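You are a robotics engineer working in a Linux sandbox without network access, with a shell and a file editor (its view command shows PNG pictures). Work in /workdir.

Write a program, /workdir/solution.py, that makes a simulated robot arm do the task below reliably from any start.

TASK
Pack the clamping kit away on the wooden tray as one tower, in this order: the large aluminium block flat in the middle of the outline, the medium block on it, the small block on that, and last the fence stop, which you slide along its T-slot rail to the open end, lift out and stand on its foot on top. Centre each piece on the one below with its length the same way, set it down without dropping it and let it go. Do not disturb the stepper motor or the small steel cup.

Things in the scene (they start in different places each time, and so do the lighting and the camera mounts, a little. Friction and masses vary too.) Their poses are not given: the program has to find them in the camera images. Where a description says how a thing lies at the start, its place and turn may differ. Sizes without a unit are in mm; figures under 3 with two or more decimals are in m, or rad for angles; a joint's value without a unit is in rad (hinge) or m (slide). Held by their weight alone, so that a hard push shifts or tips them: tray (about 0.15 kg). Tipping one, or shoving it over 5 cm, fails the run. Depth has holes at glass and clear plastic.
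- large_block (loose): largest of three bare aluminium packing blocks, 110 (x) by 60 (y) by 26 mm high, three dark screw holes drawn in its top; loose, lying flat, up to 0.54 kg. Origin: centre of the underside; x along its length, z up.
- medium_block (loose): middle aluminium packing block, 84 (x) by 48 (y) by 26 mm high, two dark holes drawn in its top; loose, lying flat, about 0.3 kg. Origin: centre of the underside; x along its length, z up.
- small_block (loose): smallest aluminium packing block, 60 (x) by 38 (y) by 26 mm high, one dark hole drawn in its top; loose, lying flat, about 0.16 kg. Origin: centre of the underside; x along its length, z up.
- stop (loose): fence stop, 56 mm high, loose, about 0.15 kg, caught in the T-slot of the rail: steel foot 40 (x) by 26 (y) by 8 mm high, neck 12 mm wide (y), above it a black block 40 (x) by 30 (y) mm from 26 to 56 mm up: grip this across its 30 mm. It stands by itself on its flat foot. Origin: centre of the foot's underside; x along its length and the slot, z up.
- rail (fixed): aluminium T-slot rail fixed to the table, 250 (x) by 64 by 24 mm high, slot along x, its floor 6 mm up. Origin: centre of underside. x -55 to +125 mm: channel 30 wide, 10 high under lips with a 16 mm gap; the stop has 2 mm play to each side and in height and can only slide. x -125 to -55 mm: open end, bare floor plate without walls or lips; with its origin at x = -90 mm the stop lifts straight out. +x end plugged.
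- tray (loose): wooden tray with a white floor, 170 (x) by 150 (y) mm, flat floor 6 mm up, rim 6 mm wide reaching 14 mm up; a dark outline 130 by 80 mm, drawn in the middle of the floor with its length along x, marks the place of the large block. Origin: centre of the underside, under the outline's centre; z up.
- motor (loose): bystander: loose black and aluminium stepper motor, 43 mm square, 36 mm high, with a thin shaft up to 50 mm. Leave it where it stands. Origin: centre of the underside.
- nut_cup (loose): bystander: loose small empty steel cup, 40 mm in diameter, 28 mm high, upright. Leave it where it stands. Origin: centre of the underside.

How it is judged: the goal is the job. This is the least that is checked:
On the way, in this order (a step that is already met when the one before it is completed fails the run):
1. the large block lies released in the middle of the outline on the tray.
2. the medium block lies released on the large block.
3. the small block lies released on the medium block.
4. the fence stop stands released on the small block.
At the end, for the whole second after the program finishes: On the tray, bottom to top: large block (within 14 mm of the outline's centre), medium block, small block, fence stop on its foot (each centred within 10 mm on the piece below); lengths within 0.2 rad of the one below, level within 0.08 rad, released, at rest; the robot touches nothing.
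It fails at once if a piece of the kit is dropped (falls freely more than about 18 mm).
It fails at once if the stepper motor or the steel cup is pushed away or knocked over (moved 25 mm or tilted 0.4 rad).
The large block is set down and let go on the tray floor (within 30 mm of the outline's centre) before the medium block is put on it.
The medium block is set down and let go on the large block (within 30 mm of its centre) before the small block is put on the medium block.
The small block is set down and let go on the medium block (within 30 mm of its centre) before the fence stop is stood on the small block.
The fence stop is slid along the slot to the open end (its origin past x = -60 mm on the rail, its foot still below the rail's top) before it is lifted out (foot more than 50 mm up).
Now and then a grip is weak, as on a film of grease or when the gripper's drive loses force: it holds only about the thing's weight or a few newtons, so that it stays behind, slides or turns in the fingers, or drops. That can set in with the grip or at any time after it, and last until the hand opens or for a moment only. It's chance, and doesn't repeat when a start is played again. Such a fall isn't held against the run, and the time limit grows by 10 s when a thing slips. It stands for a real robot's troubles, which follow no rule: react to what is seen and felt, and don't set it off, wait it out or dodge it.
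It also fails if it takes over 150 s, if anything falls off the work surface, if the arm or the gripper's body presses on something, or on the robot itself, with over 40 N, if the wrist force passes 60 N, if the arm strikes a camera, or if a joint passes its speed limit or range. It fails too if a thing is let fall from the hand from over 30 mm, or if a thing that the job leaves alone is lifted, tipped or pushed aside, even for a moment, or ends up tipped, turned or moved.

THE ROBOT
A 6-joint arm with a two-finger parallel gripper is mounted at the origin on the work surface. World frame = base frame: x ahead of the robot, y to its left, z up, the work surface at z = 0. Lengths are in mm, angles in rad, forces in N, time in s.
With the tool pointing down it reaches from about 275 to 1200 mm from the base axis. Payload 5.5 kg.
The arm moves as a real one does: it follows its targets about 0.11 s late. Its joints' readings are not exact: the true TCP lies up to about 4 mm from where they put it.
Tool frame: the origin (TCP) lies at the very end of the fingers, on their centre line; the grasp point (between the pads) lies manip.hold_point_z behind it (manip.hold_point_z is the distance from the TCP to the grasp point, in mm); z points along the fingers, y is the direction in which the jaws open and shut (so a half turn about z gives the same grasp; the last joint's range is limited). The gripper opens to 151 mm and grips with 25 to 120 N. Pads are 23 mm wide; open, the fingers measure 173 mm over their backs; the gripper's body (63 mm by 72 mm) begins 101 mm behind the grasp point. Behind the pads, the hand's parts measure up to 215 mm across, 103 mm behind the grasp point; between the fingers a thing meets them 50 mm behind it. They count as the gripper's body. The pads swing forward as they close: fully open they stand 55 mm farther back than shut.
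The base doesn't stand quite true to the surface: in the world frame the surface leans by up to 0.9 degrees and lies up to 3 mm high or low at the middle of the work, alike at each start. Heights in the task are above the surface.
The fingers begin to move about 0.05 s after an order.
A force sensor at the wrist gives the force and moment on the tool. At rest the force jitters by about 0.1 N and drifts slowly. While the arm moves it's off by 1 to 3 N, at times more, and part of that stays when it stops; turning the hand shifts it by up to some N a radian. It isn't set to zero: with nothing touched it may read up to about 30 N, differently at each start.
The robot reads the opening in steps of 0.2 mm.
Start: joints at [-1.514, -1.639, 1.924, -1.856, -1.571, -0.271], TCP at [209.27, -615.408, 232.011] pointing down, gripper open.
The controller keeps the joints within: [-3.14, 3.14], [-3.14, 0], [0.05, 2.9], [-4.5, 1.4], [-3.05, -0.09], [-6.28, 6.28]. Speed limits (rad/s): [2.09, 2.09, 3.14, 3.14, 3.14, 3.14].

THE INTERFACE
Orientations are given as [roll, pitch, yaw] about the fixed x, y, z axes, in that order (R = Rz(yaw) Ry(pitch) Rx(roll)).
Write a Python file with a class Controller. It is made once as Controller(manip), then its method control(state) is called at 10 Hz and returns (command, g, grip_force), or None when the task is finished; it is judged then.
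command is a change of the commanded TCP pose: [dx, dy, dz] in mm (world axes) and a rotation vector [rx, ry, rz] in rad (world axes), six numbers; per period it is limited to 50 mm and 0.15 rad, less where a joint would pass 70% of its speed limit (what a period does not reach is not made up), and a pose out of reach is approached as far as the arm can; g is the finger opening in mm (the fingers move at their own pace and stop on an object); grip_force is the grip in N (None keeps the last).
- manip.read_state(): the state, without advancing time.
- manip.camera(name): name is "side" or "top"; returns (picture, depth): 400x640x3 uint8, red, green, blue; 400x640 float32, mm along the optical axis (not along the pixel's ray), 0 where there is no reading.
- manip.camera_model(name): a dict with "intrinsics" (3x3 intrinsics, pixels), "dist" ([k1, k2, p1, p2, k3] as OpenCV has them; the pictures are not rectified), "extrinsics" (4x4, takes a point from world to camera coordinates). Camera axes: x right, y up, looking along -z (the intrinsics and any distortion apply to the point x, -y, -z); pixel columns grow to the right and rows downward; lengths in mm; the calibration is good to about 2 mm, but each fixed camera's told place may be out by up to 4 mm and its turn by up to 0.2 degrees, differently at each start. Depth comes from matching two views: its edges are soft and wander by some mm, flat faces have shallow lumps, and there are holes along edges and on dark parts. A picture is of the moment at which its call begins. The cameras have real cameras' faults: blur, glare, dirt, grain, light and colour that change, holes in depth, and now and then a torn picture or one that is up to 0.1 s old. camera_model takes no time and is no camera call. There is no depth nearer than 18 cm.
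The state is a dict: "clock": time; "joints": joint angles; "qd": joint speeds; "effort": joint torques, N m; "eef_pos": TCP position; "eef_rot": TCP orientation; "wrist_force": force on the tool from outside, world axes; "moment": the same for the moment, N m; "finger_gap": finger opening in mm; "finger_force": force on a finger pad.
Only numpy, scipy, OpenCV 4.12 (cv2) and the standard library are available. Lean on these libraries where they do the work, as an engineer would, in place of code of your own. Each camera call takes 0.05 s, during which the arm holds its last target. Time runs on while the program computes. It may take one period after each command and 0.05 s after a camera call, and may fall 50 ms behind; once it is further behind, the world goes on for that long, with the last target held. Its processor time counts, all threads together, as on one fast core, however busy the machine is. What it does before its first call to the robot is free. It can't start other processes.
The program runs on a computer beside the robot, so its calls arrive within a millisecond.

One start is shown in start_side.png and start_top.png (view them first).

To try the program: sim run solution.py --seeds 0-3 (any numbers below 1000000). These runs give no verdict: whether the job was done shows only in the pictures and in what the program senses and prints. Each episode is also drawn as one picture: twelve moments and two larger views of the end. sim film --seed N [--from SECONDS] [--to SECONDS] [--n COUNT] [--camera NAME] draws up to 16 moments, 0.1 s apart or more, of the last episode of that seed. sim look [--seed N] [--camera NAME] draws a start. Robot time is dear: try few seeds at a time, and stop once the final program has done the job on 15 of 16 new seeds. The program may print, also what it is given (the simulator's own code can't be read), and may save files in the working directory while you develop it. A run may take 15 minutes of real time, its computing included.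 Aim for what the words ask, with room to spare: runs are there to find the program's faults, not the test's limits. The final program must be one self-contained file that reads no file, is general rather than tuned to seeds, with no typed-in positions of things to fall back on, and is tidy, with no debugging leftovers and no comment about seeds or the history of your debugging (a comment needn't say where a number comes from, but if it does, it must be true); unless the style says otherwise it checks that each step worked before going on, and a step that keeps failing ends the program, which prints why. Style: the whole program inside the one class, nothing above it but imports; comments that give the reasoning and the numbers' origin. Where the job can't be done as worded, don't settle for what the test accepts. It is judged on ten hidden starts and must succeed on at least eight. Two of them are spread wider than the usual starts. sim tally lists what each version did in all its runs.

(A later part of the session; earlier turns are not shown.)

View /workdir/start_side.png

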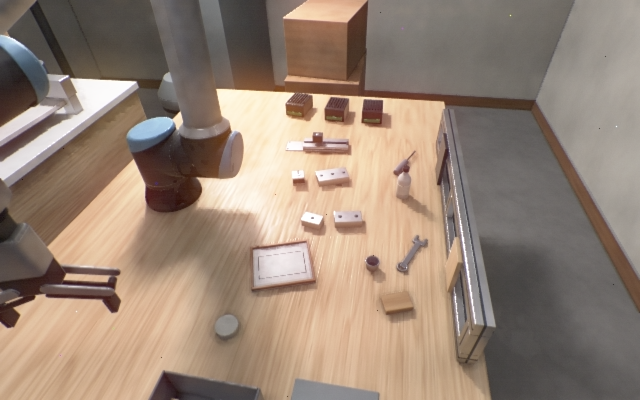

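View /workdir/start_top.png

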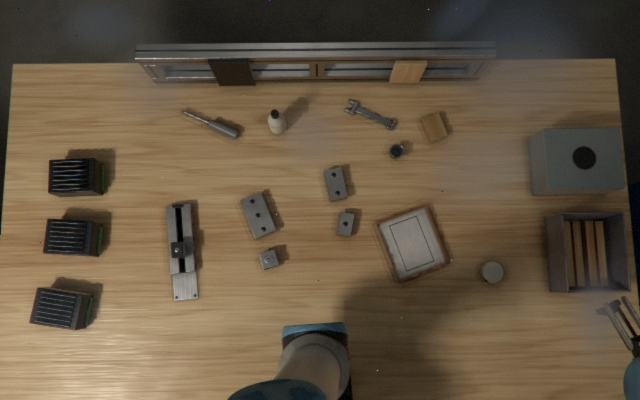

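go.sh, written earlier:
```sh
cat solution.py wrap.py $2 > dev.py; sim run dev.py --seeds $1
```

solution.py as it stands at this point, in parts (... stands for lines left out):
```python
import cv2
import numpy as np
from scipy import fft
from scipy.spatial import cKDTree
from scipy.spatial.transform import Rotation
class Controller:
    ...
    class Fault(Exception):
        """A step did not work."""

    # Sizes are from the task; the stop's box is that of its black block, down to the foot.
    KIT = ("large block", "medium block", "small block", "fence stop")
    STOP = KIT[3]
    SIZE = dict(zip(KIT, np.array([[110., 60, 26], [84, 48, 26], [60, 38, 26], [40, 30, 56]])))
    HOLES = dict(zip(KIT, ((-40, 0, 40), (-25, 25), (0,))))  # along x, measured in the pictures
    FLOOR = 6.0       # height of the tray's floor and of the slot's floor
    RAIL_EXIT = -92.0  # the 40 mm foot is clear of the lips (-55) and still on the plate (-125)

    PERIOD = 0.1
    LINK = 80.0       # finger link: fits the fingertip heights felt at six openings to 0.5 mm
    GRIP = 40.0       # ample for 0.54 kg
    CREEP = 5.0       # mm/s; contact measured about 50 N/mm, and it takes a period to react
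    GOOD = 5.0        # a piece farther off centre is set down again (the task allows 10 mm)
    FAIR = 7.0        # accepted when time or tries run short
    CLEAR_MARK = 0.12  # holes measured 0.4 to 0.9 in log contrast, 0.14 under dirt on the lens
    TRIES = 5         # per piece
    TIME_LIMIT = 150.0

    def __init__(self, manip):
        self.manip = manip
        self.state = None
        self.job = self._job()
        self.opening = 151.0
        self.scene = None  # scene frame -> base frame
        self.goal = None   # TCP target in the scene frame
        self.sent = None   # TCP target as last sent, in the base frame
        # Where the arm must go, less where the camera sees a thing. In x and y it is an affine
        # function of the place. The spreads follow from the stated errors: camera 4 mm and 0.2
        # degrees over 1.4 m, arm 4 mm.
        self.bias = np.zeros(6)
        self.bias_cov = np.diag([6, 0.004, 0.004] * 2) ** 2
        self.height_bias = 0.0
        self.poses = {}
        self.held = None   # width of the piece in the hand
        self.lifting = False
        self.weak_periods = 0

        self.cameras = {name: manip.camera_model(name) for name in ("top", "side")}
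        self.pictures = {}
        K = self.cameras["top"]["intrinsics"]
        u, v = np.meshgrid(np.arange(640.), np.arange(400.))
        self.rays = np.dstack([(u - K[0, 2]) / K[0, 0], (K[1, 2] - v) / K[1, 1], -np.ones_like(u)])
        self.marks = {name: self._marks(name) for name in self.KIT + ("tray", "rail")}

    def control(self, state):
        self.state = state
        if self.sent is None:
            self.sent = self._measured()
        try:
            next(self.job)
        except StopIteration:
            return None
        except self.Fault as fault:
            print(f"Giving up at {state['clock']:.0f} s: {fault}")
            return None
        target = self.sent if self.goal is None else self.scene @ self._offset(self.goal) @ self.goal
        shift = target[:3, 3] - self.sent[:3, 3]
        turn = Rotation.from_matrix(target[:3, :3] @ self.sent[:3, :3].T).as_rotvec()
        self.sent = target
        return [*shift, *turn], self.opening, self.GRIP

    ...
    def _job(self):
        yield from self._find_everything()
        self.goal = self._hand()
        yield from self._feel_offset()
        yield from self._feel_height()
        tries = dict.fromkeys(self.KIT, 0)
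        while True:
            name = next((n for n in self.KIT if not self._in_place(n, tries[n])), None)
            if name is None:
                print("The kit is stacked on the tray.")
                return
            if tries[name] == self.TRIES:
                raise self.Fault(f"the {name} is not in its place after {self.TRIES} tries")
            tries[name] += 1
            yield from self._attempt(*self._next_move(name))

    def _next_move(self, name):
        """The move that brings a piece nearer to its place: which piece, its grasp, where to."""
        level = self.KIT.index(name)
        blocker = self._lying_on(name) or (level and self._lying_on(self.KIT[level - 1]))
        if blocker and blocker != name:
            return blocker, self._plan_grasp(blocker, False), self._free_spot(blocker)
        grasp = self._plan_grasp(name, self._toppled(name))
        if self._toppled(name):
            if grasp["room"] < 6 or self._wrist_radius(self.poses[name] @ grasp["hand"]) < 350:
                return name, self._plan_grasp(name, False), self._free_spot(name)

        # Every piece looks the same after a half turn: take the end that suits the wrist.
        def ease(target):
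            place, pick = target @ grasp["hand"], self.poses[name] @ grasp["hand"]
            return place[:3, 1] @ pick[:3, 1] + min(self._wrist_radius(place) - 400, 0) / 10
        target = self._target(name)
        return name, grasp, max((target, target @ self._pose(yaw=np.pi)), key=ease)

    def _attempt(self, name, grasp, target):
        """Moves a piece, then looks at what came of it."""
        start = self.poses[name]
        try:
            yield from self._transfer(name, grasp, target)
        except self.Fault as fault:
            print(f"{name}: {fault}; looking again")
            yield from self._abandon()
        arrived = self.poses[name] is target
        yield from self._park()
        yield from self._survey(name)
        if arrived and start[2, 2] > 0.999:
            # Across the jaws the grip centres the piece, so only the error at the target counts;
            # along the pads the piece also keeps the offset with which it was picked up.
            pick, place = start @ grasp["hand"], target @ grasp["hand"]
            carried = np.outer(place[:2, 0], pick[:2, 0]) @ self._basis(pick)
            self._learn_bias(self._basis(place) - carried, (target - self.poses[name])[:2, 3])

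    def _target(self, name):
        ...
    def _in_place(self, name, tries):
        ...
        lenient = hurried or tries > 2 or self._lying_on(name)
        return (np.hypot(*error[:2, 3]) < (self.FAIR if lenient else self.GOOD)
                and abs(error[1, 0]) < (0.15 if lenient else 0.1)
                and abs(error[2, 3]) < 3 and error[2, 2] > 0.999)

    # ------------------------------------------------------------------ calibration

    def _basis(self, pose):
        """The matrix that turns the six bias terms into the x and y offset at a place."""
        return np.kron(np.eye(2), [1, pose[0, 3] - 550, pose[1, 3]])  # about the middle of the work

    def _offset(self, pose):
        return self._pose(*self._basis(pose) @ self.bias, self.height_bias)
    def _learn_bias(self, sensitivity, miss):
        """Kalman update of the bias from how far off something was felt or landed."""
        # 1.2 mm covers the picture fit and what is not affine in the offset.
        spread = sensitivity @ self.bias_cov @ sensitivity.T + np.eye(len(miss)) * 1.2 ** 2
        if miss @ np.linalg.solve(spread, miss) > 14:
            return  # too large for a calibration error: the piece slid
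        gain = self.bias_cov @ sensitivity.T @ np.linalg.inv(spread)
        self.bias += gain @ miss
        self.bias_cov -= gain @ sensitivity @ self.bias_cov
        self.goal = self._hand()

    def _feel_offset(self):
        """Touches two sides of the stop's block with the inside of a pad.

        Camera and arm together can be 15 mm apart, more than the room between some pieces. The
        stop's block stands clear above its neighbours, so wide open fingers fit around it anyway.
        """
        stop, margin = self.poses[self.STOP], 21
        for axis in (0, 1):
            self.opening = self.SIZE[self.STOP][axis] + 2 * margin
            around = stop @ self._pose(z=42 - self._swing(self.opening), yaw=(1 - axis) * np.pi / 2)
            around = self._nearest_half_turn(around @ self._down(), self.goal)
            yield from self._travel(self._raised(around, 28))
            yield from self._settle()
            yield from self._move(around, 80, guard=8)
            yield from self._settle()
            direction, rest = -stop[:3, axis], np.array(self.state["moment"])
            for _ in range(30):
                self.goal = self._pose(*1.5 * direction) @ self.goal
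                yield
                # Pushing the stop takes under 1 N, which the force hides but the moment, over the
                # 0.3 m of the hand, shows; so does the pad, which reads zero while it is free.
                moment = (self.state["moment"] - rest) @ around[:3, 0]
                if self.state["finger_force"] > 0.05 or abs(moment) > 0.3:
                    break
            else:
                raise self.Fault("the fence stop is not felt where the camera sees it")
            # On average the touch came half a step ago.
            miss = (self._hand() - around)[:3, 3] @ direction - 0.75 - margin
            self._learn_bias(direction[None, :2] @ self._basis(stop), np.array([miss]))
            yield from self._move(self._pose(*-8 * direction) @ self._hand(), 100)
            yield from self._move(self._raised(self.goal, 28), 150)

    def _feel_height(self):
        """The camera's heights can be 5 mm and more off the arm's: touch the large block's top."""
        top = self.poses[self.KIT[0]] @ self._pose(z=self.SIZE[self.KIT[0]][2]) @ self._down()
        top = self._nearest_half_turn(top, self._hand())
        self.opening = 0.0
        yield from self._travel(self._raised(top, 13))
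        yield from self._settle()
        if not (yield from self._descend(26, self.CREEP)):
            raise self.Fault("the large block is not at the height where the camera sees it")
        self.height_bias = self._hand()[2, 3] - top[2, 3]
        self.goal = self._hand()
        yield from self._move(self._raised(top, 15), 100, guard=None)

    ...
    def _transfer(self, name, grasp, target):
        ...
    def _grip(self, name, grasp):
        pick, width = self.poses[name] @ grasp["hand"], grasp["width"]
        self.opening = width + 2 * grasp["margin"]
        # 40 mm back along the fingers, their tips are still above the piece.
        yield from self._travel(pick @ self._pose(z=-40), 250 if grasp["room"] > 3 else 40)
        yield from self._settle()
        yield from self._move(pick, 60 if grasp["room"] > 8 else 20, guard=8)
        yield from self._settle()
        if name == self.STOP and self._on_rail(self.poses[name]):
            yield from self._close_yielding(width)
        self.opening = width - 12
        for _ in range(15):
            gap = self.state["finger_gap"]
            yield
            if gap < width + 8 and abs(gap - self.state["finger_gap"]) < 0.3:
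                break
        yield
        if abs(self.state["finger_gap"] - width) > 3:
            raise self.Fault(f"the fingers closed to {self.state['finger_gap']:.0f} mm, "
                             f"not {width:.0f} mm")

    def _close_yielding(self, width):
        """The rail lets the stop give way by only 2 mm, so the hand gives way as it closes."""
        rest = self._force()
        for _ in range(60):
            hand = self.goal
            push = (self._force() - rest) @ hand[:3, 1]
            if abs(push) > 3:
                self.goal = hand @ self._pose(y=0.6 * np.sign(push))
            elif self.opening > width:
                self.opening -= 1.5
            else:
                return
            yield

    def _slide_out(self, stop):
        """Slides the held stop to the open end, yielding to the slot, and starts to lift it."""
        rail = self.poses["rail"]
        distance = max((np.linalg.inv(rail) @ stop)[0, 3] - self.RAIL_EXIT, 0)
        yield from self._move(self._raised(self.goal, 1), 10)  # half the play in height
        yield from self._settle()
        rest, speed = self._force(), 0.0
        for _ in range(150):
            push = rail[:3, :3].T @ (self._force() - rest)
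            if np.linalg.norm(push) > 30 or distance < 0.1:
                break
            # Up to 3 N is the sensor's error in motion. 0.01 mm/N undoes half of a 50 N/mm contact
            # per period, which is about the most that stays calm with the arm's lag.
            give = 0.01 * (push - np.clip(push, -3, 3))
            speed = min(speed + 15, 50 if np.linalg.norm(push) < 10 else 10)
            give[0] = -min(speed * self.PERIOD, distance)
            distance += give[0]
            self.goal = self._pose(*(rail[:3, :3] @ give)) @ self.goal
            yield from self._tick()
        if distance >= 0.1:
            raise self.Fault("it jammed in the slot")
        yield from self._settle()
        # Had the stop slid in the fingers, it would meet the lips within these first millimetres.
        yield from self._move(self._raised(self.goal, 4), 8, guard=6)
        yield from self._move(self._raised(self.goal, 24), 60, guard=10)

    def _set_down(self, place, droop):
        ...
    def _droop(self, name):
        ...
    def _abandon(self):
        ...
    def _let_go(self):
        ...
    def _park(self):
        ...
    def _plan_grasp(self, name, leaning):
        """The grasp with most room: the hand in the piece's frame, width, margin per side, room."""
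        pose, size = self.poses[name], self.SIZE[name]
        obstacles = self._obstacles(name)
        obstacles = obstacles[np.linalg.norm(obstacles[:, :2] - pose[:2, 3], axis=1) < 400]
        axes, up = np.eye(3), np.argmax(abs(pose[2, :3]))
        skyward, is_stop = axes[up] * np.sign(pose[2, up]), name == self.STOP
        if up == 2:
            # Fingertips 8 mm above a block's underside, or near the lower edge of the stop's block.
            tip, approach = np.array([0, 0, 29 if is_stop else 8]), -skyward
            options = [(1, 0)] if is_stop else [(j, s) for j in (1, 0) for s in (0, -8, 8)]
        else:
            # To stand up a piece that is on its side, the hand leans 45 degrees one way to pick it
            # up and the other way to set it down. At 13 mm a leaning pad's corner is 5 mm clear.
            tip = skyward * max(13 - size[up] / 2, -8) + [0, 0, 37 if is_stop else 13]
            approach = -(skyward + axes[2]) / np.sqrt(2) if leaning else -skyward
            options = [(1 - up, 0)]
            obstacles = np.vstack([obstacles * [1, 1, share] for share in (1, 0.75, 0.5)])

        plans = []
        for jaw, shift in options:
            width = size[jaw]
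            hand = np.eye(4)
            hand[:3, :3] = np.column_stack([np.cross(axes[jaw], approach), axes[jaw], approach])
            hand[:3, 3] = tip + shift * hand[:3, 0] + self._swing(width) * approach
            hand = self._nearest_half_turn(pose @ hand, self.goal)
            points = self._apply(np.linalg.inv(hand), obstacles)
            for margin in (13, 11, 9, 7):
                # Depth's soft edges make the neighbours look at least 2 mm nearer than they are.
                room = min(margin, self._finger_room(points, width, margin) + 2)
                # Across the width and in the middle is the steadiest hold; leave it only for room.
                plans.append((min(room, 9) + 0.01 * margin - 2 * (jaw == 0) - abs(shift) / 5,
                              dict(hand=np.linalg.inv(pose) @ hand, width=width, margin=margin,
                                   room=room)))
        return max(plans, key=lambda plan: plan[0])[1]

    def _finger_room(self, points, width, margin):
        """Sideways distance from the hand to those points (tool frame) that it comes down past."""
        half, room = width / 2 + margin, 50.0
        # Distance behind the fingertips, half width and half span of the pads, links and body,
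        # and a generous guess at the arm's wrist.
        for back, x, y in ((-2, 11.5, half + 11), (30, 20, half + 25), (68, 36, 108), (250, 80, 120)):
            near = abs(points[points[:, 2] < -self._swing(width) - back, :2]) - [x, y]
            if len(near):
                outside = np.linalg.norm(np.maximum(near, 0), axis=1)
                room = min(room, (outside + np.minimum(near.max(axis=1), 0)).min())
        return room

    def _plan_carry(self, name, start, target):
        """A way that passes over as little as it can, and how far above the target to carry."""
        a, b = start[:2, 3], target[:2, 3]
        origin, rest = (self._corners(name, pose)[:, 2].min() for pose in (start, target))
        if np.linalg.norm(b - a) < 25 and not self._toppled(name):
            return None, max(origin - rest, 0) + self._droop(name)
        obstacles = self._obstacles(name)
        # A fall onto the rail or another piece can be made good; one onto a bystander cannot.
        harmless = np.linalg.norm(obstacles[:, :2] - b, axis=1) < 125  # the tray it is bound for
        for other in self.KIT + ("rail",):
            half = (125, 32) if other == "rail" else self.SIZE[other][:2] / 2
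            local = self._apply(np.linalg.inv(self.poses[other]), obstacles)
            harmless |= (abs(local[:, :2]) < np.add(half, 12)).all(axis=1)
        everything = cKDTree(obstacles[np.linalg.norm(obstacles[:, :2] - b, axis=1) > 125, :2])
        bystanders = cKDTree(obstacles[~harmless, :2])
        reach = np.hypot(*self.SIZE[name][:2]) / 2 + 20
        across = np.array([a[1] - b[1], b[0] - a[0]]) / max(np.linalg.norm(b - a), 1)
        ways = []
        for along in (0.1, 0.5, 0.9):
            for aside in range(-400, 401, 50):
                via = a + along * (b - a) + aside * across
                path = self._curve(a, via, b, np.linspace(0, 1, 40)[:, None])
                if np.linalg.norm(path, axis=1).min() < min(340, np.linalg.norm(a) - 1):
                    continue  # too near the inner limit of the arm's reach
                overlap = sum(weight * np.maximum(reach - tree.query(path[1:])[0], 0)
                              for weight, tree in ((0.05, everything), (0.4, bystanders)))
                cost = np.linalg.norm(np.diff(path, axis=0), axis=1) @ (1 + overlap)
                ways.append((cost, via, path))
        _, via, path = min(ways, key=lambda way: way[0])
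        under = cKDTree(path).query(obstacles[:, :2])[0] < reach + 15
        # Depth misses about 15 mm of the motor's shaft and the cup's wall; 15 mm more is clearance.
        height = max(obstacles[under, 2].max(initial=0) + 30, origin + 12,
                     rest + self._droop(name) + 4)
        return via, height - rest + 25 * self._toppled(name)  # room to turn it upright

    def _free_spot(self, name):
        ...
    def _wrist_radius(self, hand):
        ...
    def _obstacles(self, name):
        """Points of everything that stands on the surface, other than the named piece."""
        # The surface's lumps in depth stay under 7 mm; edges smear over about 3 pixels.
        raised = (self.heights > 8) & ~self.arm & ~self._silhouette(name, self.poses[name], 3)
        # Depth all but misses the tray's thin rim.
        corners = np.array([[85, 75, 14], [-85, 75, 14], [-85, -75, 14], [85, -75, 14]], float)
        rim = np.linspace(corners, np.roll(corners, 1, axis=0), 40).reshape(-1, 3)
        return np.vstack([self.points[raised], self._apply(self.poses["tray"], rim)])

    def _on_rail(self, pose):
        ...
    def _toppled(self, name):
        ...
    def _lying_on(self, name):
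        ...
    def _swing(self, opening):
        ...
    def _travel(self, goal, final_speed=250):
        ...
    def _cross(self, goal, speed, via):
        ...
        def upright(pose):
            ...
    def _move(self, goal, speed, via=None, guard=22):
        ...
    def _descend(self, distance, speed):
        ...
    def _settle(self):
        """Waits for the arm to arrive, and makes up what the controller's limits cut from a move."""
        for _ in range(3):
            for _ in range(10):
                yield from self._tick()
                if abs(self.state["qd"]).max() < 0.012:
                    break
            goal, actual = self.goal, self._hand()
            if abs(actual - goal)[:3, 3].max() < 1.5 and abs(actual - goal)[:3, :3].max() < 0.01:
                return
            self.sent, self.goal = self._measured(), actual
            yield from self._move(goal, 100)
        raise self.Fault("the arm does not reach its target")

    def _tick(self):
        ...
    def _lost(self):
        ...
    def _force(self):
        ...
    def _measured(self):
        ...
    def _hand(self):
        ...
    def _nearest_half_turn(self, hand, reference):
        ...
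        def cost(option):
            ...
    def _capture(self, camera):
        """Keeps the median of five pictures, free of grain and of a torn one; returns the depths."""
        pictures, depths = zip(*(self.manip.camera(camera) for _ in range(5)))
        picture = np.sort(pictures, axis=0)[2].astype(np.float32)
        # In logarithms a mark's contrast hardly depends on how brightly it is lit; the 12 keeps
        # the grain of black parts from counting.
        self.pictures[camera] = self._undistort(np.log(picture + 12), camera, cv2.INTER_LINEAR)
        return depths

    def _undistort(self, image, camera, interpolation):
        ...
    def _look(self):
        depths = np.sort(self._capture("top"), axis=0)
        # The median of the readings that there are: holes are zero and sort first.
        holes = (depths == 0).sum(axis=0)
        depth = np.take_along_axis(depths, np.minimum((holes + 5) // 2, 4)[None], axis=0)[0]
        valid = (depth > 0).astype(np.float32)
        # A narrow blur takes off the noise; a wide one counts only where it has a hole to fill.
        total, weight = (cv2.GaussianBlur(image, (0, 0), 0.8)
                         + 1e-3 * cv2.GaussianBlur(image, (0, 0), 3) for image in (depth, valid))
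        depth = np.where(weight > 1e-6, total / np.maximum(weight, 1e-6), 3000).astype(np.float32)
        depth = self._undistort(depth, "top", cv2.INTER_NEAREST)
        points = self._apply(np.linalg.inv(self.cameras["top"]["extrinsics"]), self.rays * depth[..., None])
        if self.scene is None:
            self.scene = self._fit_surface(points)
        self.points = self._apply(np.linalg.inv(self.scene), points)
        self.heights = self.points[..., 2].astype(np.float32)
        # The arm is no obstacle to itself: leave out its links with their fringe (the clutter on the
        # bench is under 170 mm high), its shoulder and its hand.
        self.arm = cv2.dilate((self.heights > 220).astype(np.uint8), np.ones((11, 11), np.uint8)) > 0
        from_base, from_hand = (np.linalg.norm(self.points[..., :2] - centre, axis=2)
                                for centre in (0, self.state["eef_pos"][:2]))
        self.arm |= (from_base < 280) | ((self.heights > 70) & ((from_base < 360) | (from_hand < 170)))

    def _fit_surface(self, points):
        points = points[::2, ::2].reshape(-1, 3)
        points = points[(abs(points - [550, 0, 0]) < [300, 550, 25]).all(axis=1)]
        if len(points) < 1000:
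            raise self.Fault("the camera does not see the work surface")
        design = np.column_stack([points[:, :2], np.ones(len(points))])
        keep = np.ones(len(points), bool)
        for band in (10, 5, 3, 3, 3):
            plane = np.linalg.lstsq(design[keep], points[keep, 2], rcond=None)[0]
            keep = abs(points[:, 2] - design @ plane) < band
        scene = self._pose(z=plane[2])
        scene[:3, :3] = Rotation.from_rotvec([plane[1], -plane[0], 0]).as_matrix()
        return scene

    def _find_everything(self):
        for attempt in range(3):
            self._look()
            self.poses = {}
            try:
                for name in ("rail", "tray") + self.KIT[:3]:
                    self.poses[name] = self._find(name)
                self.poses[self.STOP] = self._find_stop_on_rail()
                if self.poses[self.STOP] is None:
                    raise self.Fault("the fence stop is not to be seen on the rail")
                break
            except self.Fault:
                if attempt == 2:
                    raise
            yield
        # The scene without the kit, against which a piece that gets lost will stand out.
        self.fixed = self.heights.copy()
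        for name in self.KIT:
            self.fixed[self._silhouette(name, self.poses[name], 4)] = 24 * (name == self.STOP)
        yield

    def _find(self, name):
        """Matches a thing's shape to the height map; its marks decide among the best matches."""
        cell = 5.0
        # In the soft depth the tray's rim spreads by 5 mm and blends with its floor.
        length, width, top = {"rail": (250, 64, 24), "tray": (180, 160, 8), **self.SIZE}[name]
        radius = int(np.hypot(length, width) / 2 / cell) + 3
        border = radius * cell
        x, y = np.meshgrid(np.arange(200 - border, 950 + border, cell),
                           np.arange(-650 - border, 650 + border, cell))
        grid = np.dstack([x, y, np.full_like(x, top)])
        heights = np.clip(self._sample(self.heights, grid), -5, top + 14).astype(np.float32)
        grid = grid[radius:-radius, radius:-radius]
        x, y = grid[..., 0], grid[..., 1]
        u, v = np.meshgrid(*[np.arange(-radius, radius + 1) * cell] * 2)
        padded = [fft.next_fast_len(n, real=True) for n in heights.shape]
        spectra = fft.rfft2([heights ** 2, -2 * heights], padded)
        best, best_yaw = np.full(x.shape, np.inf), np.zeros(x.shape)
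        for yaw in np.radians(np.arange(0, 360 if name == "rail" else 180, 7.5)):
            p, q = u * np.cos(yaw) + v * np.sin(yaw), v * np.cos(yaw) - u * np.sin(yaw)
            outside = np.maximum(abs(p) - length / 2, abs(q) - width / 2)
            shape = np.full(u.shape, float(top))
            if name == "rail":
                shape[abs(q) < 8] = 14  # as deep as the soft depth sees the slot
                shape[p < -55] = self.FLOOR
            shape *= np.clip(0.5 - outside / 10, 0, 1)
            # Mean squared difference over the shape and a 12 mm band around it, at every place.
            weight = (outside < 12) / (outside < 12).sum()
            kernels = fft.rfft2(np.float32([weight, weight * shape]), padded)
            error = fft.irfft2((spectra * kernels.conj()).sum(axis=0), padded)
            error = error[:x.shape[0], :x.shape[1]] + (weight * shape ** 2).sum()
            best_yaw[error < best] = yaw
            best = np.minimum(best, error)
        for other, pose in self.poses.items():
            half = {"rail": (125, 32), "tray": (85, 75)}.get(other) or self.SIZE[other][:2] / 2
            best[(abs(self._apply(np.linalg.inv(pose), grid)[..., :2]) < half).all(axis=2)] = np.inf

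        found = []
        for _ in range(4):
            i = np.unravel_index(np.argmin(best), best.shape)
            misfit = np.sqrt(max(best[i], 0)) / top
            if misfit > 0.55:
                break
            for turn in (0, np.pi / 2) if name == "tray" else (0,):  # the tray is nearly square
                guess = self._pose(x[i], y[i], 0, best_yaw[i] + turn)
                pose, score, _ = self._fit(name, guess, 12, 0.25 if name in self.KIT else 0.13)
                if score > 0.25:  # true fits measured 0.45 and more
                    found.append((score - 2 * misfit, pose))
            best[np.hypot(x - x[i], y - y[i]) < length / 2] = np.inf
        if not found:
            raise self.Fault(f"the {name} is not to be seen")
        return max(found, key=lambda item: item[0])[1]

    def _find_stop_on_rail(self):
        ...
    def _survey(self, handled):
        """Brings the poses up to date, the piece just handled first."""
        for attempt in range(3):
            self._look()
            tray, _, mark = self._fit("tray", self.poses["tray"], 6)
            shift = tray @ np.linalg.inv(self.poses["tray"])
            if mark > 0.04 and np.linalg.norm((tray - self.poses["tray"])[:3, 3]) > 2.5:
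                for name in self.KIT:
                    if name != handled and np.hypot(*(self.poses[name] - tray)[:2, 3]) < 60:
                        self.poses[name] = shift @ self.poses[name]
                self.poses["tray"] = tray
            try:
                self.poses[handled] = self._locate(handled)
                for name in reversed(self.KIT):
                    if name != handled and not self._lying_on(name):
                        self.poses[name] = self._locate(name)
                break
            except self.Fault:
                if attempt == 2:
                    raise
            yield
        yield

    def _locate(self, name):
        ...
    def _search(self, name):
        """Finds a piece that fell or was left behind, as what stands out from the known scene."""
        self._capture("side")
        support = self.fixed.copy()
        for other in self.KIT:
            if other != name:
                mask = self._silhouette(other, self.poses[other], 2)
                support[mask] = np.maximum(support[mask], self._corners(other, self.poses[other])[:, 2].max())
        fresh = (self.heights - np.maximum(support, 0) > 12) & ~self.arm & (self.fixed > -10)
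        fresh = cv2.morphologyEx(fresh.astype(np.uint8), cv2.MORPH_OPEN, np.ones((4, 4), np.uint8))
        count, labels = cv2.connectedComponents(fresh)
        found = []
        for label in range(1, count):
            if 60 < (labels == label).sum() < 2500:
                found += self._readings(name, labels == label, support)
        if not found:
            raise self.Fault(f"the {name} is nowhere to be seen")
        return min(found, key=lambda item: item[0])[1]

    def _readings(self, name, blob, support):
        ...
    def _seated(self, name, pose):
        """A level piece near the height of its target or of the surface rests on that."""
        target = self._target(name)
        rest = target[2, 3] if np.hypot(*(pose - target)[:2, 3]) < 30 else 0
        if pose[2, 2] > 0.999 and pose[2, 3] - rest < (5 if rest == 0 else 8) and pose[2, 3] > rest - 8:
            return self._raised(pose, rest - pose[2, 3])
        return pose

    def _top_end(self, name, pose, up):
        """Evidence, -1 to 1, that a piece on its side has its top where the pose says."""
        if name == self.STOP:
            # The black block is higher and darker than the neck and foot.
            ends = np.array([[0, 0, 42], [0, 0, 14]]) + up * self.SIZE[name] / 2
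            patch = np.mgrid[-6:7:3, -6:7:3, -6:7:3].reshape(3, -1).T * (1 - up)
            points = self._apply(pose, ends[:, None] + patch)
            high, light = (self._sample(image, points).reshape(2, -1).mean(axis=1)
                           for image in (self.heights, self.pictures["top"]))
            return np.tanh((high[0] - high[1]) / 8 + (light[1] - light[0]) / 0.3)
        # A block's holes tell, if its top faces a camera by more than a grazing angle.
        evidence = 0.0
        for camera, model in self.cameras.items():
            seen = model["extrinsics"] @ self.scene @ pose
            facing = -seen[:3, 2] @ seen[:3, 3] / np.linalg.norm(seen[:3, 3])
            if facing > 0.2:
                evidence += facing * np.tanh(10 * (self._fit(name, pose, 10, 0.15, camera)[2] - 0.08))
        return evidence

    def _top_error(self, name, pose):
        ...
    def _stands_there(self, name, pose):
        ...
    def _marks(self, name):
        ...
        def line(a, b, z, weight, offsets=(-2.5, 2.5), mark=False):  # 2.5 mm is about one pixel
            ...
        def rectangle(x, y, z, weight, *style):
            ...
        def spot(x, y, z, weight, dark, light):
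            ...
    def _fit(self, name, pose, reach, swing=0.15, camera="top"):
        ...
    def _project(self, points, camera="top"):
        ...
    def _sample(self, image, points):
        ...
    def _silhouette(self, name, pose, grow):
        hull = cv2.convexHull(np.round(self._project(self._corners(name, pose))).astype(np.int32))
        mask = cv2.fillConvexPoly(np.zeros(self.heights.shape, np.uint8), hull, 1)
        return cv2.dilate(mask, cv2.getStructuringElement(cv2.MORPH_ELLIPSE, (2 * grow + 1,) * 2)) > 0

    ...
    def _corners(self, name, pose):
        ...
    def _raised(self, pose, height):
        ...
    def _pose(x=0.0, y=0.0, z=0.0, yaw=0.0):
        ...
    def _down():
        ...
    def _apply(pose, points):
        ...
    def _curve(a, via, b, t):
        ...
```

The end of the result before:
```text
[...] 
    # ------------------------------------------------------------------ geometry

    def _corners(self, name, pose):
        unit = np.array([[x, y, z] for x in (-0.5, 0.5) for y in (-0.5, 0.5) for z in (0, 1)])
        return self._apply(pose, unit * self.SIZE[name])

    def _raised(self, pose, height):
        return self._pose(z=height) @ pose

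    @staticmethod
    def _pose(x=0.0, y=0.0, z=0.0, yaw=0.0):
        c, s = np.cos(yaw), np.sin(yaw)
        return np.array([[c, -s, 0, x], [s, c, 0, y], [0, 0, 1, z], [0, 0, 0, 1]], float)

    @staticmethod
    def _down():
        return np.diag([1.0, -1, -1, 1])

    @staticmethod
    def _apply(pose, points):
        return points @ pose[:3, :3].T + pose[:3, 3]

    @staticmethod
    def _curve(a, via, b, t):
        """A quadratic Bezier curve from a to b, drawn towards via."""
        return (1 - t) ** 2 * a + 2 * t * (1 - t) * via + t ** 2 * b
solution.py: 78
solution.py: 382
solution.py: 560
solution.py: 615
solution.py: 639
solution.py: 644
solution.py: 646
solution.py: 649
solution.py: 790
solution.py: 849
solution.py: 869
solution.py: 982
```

```bash
cd /workdir; python3 - <<'E'
s=open('solution.py').read()
def rep(a,b,n=1):
    global s
    assert s.count(a)==1,(s.count(a),a)
    s=s.replace(a,b)
def between(a,b,new):
    global s
    i=s.index(a);j=s.index(b,i);s=s[:i]+new+s[j:]
between("    FLOOR = 6.0","    def __init__",'''    FLOOR = 6.0         # height of the tray's floor and of the slot's floor
    RAIL_EXIT = -92.0   # the 40 mm foot is clear of the lips (-55) and still on the plate (-125)
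    TIME_LIMIT = 150.0

    PERIOD = 0.1
    LINK = 80.0         # finger link: fits the fingertip heights felt at six openings to 0.5 mm
    GRIP = 40.0         # over seven times the heaviest piece's weight
    CREEP = 5.0         # mm/s; contact measured about 50 N/mm, and it takes a period to react
    GOOD = 5.0          # a piece farther off centre is set down again (the task allows 10 mm)
    FAIR = 7.0          # accepted when time or tries run short, or once it is built upon
    CLEAR_MARK = 0.12   # holes measured 0.4 to 0.9 in log contrast, 0.14 under dirt on the lens
    TRIES = 5           # per piece

''')
between("        self.poses = {}\n        self.held","        K = self.cameras",'''        self.poses = {}
        self.held = None      # width of the piece in the hand
        self.lifting = False  # the piece is still over the place it came from
        self.weak_periods = 0

        self.cameras = {name: manip.camera_model(name) for name in ("top", "side")}
        self.pictures = {}
        # Per pixel of the top camera: 3D point, its height, whether it is the arm's own, and the
        # height without the kit.
        self.points = self.heights = self.arm = self.fixed = None
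''')
rep("        target = self.sent if self.goal is None else self.scene @ self._offset(self.goal) @ self.goal\n","""        target = self.sent
        if self.goal is not None:
            target = self.scene @ self._offset(self.goal) @ self.goal
""")
rep('''        yield from self._find_everything()
        self.goal = self._hand()
        yield from self._feel_offset()
        yield from self._feel_height()
''','''        yield from self._calibrate()
''')
rep('''    def _basis(self''','''    def _calibrate(self):
        """Finds the things, then ties the camera's view of them to the arm by touch."""
        for _ in range(3):
            yield from self._find_everything()
            self.goal = self._hand()
            try:
                yield from self._feel_offset()
                yield from self._feel_height()
                return
            except self.Fault as fault:
                print(f"calibration: {fault}")
                yield from self._abandon()
                yield from self._park()
        raise self.Fault("camera and touch could not be brought to agree in three tries")

    def _basis(self''')
between("                # Pushing the stop takes","            self._learn_bias(direction",'''                # Pushing the stop takes under 1 N, which the wrist's errors hide; the pad reads
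                # zero while it is free and shows it.
                if self.state["finger_force"] > 0.05 or (rest - self._force()) @ direction > 6:
                    break
            # On average the touch came half a step ago.
            miss = (self._hand() - around)[:3, 3] @ direction - 0.75 - margin
            if abs(miss) > 18:
                raise self.Fault("the fence stop is not felt where the camera sees it")
''')
rep('np.array(self.state["moment"])','self._force()')
rep("self.height_bias = self._hand()","self.height_bias += self._hand()")
rep('''                if np.linalg.norm(path, axis=1).min() < min(340, np.linalg.norm(a) - 1):
                    continue  # too near the inner limit of the arm's reach
''','')
rep('''                cost = np.linalg.norm(np.diff(path, axis=0), axis=1) @ (1 + overlap)
''','''                # The arm's reach ends 275 mm from its base.
                inward = np.maximum(340 - np.linalg.norm(path[1:], axis=1), 0) ** 2
                cost = np.linalg.norm(np.diff(path, axis=0), axis=1) @ (1 + overlap + inward)
''')
rep("            if misfit > 0.55:\n","            if misfit > (0.55 if found else 0.8):\n")
between('            tray, _, mark = self._fit("tray"',"                for name in self.KIT:\n                    if name != handled and np",'''            # A fall can shove the tray, and the tower with it. It counts as moved only if it fits
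            # clearly better elsewhere.
            tray, score, _ = self._fit("tray", self.poses["tray"], 12, 0.1)
            if score > self._fit("tray", self.poses["tray"], 0, 0)[1] + 0.05:
                shift = tray @ np.linalg.inv(self.poses["tray"])
''')
rep('''        if arrived and start[2, 2] > 0.999:
''','''        if arrived and start[2, 2] < 0.7 and name != self.STOP and not self._toppled(name):
            if self._fit(name, self.poses[name], 2, 0)[2] < self.CLEAR_MARK:
                print(f"{name}: no holes show after turning it flat; it may be upside down")
        if arrived and start[2, 2] > 0.999:
''')
rep("lumps in depth stay under 7 mm;","lumps in depth mostly stay under 8 mm;")
rep("# Depth's soft edges make the neighbours look at least 2 mm nearer than they are.","# 2 mm is allowed for depth's soft edges, which make neighbours look nearer.")
rep("# per period, which is about the most that stays calm with the arm's lag.","# per period; more could ring with the arm's lag.")
rep("        for back, x, y in ((-2, 11.5, half + 11), (30, 20, half + 25), (68, 36, 108), (250, 80, 120)):","        parts = (-2, 11.5, half + 11), (30, 20, half + 25), (68, 36, 108), (250, 80, 120)\n        for back, x, y in parts:")
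rep('''        # Distance behind the fingertips, half width and half span of the pads, links and body,
        # and a generous guess at the arm's wrist.''','''        # Distance behind the fingertips, half width and half span of: pads, links, body, wrist.
        # Pads and body are from the task; links and wrist are generous guesses.''')
rep("and makes up what the controller's limits cut from a move.","and makes up what the controller cut from a move.")
rep("Keeps the median of five pictures, free of grain and of a torn one; returns the depths.","Keeps the median of five pictures, which drops a torn one; returns their depths.")
rep('''        points = self._apply(np.linalg.inv(self.cameras["top"]["extrinsics"]), self.rays * depth[..., None])
''','''        camera = np.linalg.inv(self.cameras["top"]["extrinsics"])
        points = self._apply(camera, self.rays * depth[..., None])
''')
between("        # The arm is no obstacle","    def _fit_surface",'''        # The arm is no obstacle to itself: leave out its links with their fringe (the clutter on
        # the bench measured under 170 mm high), its base, its shoulder and its hand.
        links = cv2.dilate(np.uint8(self.heights > 220), np.ones((11, 11), np.uint8)) > 0
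        from_base, from_hand = (np.linalg.norm(self.points[..., :2] - centre, axis=2)
                                for centre in (0, self.state["eef_pos"][:2]))
        near = (from_base < 360) | (from_hand < 170)
        self.arm = links | (from_base < 280) | (near & (self.heights > 70))

''')
rep("                support[mask] = np.maximum(support[mask], self._corners(other, self.poses[other])[:, 2].max())\n","                top = self._corners(other, self.poses[other])[:, 2].max()\n                support[mask] = np.maximum(support[mask], top)\n")
rep("        if pose[2, 2] > 0.999 and pose[2, 3] - rest < (5 if rest == 0 else 8) and pose[2, 3] > rest - 8:","        # Above the surface the limit is 5 mm, short of the tray's floor.\n        if pose[2, 2] > 0.999 and -8 < pose[2, 3] - rest < (8 if rest else 5):")
rep("                evidence += facing * np.tanh(10 * (self._fit(name, pose, 10, 0.15, camera)[2] - 0.08))","                mark = self._fit(name, pose, 10, 0.15, camera)[2]\n                evidence += facing * np.tanh(10 * (mark - 0.08))")
rep("        return cv2.dilate(mask, cv2.getStructuringElement(cv2.MORPH_ELLIPSE, (2 * grow + 1,) * 2)) > 0","        disc = cv2.getStructuringElement(cv2.MORPH_ELLIPSE, (2 * grow + 1,) * 2)\n        return cv2.dilate(mask, disc) > 0")
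rep('''        for _ in range(60):
            hand = self.goal
            push = (self._force() - rest) @ hand[:3, 1]
            if abs(push) > 3:
                self.goal = hand @''','''        for _ in range(60):
            push = (self._force() - rest) @ self.goal[:3, 1]
            if abs(push) > 3:
                self.goal = self.goal @''')
rep('''        if self._toppled(name):
            if grasp["room"] < 6''','''        if self._toppled(name):
            # Without room to lean the hand, an upright one first takes it out into the open.
            if grasp["room"] < 6''')
rep('''        if miss @ np.linalg.solve(spread, miss) > 14:
            return  # too large for a calibration error: the piece slid''','''        if miss @ np.linalg.solve(spread, miss) > 14:
            return  # a calibration error is this large once in a thousand: the piece slid''')
rep('''        self.opening = width - 12
''','''        self.opening = width - 12  # short enough of the piece for its loss to show in the gap
''')
rep('''        """Evidence, -1 to 1, that''','''        """Evidence, of the order of 1, that''')
rep('''        for label in range(1, count):
''','''        for label in range(1, count):
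            # The smallest face covers about 130 pixels and the largest about 950.
''')
open('solution.py','w').write(s)
E
awk 'length>100{print FNR}' solution.py; python3 off.py | cut -c1-70; sh go.sh 100-107 | grep -v '^seed.*drawn' | cut -c1-130 | sed 's/ bias \[.*//; s/yield \[0. 0.\] //'
```

```text
0 t 0.88 rail 0.76 0.93 tray 0.51 0.19 large 0.80 0.81 h3 w60 m13 r46 
1 t 0.82 rail 0.72 0.99 tray 0.47 0.14 large 0.72 0.61 h5 w60 m13 r10 
2 t 0.84 rail 0.83 1.25 tray 0.58 0.19 large 0.78 0.80 h3 w60 m13 r31 
3 t 0.92 rail 0.77 0.99 tray 0.48 0.17 large 0.80 0.81 h4 w60 m13 r50 
4 t 0.89 rail 0.76 1.03 tray 0.53 0.20 large 0.72 0.64 h3 w60 m13 r40 
5 t 0.81 rail 0.72 0.98 tray 0.45 0.15 large 0.69 0.55 h3 w60 m13 r50 
6 t 0.87 rail 0.82 1.21 tray 0.52 0.18 large 0.80 0.76 h3 w60 m13 r18 
7 t 0.88 rail 0.85 1.34 tray 0.52 0.19 large 0.79 0.83 h3 w60 m13 r50 
8 t 0.91 rail 0.82 1.08 tray 0.56 0.22 large 0.85 0.92 h3 w60 m13 r50 
9 t 0.83 rail 0.71 0.86 tray 0.50 0.20 large 0.73 0.72 h3 w60 m13 r50 
10 t 0.95 rail 0.83 1.22 tray 0.47 0.18 large 0.75 0.62 h3 w60 m13 r14
11 t 0.93 rail 0.63 0.71 tray 0.46 0.18 large 0.59 0.37 h5 w60 m13 r20
seed 100: ran (88.81 s, 1.31 s of it while the program computed)
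  peaks (forces smoothed over 0.04 s; joint_speed as a share of its limit): {'wrist_N': 15.8, 'joint_speed': 0.64}
  printed:
    17.9
    26.9 large block w60 m13 r13 gap 58.6 contact dz -0.3 F 8.8 peak 10.7
    30.4    seen large block [ 3.9 -2.4  0. ] yaw 0.000
    35.2 LOW finger force 17.826510071754456 carry
    medium block: the grip lost its force; looking again
    40.8    seen medium block [256.5 123.3 -32. ] yaw 0.649
    50.5 medium block w48 m13 r13 gap 46.4 contact dz -0.4 F 3.2 peak 8.4
    54.1    seen medium block [-0.  0.  0.] yaw 0.000
    62.1 small block w38 m13 r13 gap 36.1 contact dz 6.2 F 4.3 peak 16.3
    65.6    seen small block [0.6 0.3 0. ] yaw 0.000
    76.6 slide maxF [0.7 0.7 5.7] moved [-96.8  -0.   29. ]
    84.1 fence stop w30 m13 r13 gap 28.7 contact dz -0.7 F 3.4 peak 8.1
    87.5    seen fence stop [ 2.1 -0.2  0. ] yaw 0.000
    The kit is stacked on the tray.
    log 19896_22494
seed 101: stopped at 63.79 s: the force at the wrist passed 60 N (63.79 s, 1.12 s of it while the program computed)
  peaks (forces smoothed over 0.04 s; joint_speed as a share of its limit): {'wrist_N': 61.47, 'joint_speed': 0.56}
  printed:
    16.4
    24.0 large block w60 m13 r13 gap 58.8 contact dz 0.9 F 5.8 peak 9.3
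    27.8    seen large block [ 1.8 -2.3  0. ] yaw 0.000
    37.7 medium block w48 m13 r13 gap 46.4 contact dz 0.7 F 5.1 peak 6.4
    41.4    seen medium block [-1.5 -0.2  0. ] yaw 0.000
    52.4 small block w38 m13 r13 gap 36.1 contact dz 0.9 F 2.2 peak 5.1
    55.9    seen small block [ 1.5 -0.3  0. ] yaw 0.000
    63.2 LOW finger force 14.769885241985321 slide
    fence stop: the grip lost its force; looking again
seed 102: ran (91.51 s, 1.51 s of it while the program computed)
  peaks (forces smoothed over 0.04 s; joint_speed as a share of its limit): {'wrist_N': 11.24, 'joint_speed': 0.69}
  printed:
    20.7
    26.8 large block w60 m13 r13 gap 58.6 contact dz 0.9 F 5.1 peak 9.7
    30.5    seen large block [5.1 1.2 0. ] yaw 0.000
    37.2 large block w60 m13 r13 gap 58.6 contact dz 0.4 F 4.6 peak 9.0
    40.9    seen large block [-1.  -0.4  0. ] yaw 0.000
    51.2 medium block w48 m13 r13 gap 46.4 contact dz 1.6 F 5.2 peak 8.2
    54.7    seen medium block [-1.5  0.1  0. ] yaw 0.000
    64.8 small block w38 m13 r13 gap 36.1 contact dz 1.2 F 2.6 peak 7.2
    68.4    seen small block [ 0.5 -0.   0. ] yaw 0.000
    79.7 slide maxF [1.3 1.9 7.9] moved [-101.7   -0.    29. ]
    86.7 fence stop w30 m13 r13 gap 28.4 yield [0.  0.6] contact dz 2.1 F 2.5 peak 5.8
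    90.2    seen fence stop [0.  0.5 0. ] yaw 0.000
    The kit is stacked on the tray.
    log 19896_22496
seed 103: ran (80.78 s, 1.23 s of it while the program computed)
  peaks (forces smoothed over 0.04 s; joint_speed as a share of its limit): {'wrist_N': 14.73, 'joint_speed': 0.59}
  printed:
    17.1
    24.1 large block w60 m13 r13 gap 58.6 contact dz -0.5 F 5.2 peak 9.4
    27.9    seen large block [-0.6  3.1  0. ] yaw -0.000
    40.2 medium block w84 m13 r13 gap 82.9 contact dz -0.3 F 4.2 peak 10.8
    44.0    seen medium block [-3.  -0.1  0. ] yaw 0.000
    52.8 small block w38 m13 r13 gap 36.1 contact dz -0.1 F 3.4 peak 8.5
    56.4    seen small block [0.6 0.9 0. ] yaw 0.000
    67.8 slide maxF [0.7 0.7 6. ] moved [-113.8   -0.    29. ]
    75.9 fence stop w30 m13 r13 gap 28.7 contact dz -2.3 F 2.8 peak 6.6
    79.5    seen fence stop [-1.4  0.7  0. ] yaw -0.000
    The kit is stacked on the tray.
    log 19896_22493
seed 104: ran (81.08 s, 1.43 s of it while the program computed)
  peaks (forces smoothed over 0.04 s; joint_speed as a share of its limit): {'wrist_N': 14.68, 'joint_speed': 0.63}
  printed:
    17.7
    26.0 large block w60 m13 r13 gap 58.6 contact dz 0.4 F 3.9 peak 8.0
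    29.8    seen large block [ 4.1 -0.7  0. ] yaw -0.000
    39.9 medium block w48 m13 r13 gap 46.4 contact dz 0.8 F 3.2 peak 5.7
    43.6    seen medium block [1.  0.6 0. ] yaw -0.000
    51.8 LOW finger force 13.440483212471008 down
    52.5 small block w38 m13 r12 gap 36.3 contact dz 6.6 F 5.2 peak 14.5
    56.1    seen small block [0. 0. 0.] yaw 0.000
    68.0 slide maxF [0.8 0.8 5.5] moved [-138.6    0.    29. ]
    76.1 fence stop w30 m13 r13 gap 28.4 contact dz 0.3 F 2.7 peak 7.2
    79.8    seen fence stop [ 0.6 -1.   0. ] yaw 0.000
    The kit is stacked on the tray.
    log 19963_26477
seed 105: ran (77.98 s, 1.23 s of it while the program computed)
  peaks (forces smoothed over 0.04 s; joint_speed as a share of its limit): {'wrist_N': 16.03, 'joint_speed': 0.68}
  printed:
    19.7
    26.9 large block w60 m13 r13 gap 58.6 contact dz 1.9 F 5.2 peak 10.4
    30.1    seen large block [2.5 0.4 0. ] yaw 0.000
    40.4 medium block w48 m13 r13 gap 46.4 contact dz 2.0 F 6.1 peak 9.2
    43.6    seen medium block [1.  0.5 0. ] yaw 0.000
    52.5 small block w38 m13 r13 gap 36.3 contact dz 1.3 F 3.3 peak 5.4
    55.6    seen small block [ 0.5 -0.   0. ] yaw 0.000
    66.6 slide maxF [0.9 0.9 6.5] moved [-102.7    0.    29. ]
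    73.5 fence stop w30 m13 r13 gap 28.4 contact dz 2.9 F 3.7 peak 6.0
    76.7    seen fence stop [-0.5  0.   0. ] yaw 0.000
    The kit is stacked on the tray.
    log 19978_27537
seed 106: ran (84.33 s, 1.23 s of it while the program computed)
  peaks (forces smoothed over 0.04 s; joint_speed as a share of its limit): {'wrist_N': 13.36, 'joint_speed': 0.61}
  printed:
    15.5
    22.1 large block w60 m13 r13 gap 58.6 contact dz 0.4 F 7.7 peak 12.0
    25.6    seen large block [ 3.6 -2.2  0. ] yaw 0.000
    29.9 LOW finger force 20.649573504924774 carry
    medium block: the grip lost its force; looking again
    35.0    seen medium block [  31.3 -319.1  -32. ] yaw 0.772
    44.4 medium block w48 m13 r13 gap 46.4 contact dz 0.2 F 3.8 peak 6.0
    47.7    seen medium block [-0.6  0.4  0. ] yaw -0.000
    58.8 small block w38 m13 r13 gap 36.1 contact dz 0.0 F 2.6 peak 6.7
    62.1    seen small block [-0.6  0.4  0. ] yaw -0.000
    72.6 slide maxF [1.5 2.9 7.7] moved [-90.1  -0.   29. ]
    79.7 fence stop w30 m13 r13 gap 28.7 contact dz -0.1 F 1.6 peak 4.2
    83.0    seen fence stop [-0.1  2.5  0. ] yaw -0.000
    The kit is stacked on the tray.
    log 19992_28261
seed 107: ran (80.28 s, 1.03 s of it while the program computed)
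  peaks (forces smoothed over 0.04 s; joint_speed as a share of its limit): {'wrist_N': 13.17, 'joint_speed': 0.62}
  printed:
    18.4
    26.8 large block w60 m13 r13 gap 58.6 contact dz -0.7 F 7.3 peak 9.9
    30.1    seen large block [ 1.7 -1.2  0. ] yaw 0.000
    40.2 medium block w48 m13 r13 gap 46.4 contact dz -0.3 F 4.6 peak 10.6
    43.5    seen medium block [-1.1 -0.1  0. ] yaw 0.000
    53.7 small block w38 m13 r13 gap 36.3 contact dz -0.8 F 2.7 peak 7.6
    56.8    seen small block [-0.9  0.4  0. ] yaw 0.000
    68.3 slide maxF [1.  1.1 5.5] moved [-138.1   -0.    29. ]
    75.8 fence stop w30 m13 r13 gap 28.7 contact dz -1.7 F 3.0 peak 8.1
    79.0    seen fence stop [-0.9  0.4  0. ] yaw 0.000
    The kit is stacked on the tray.
    log 19992_28264
8 run
```

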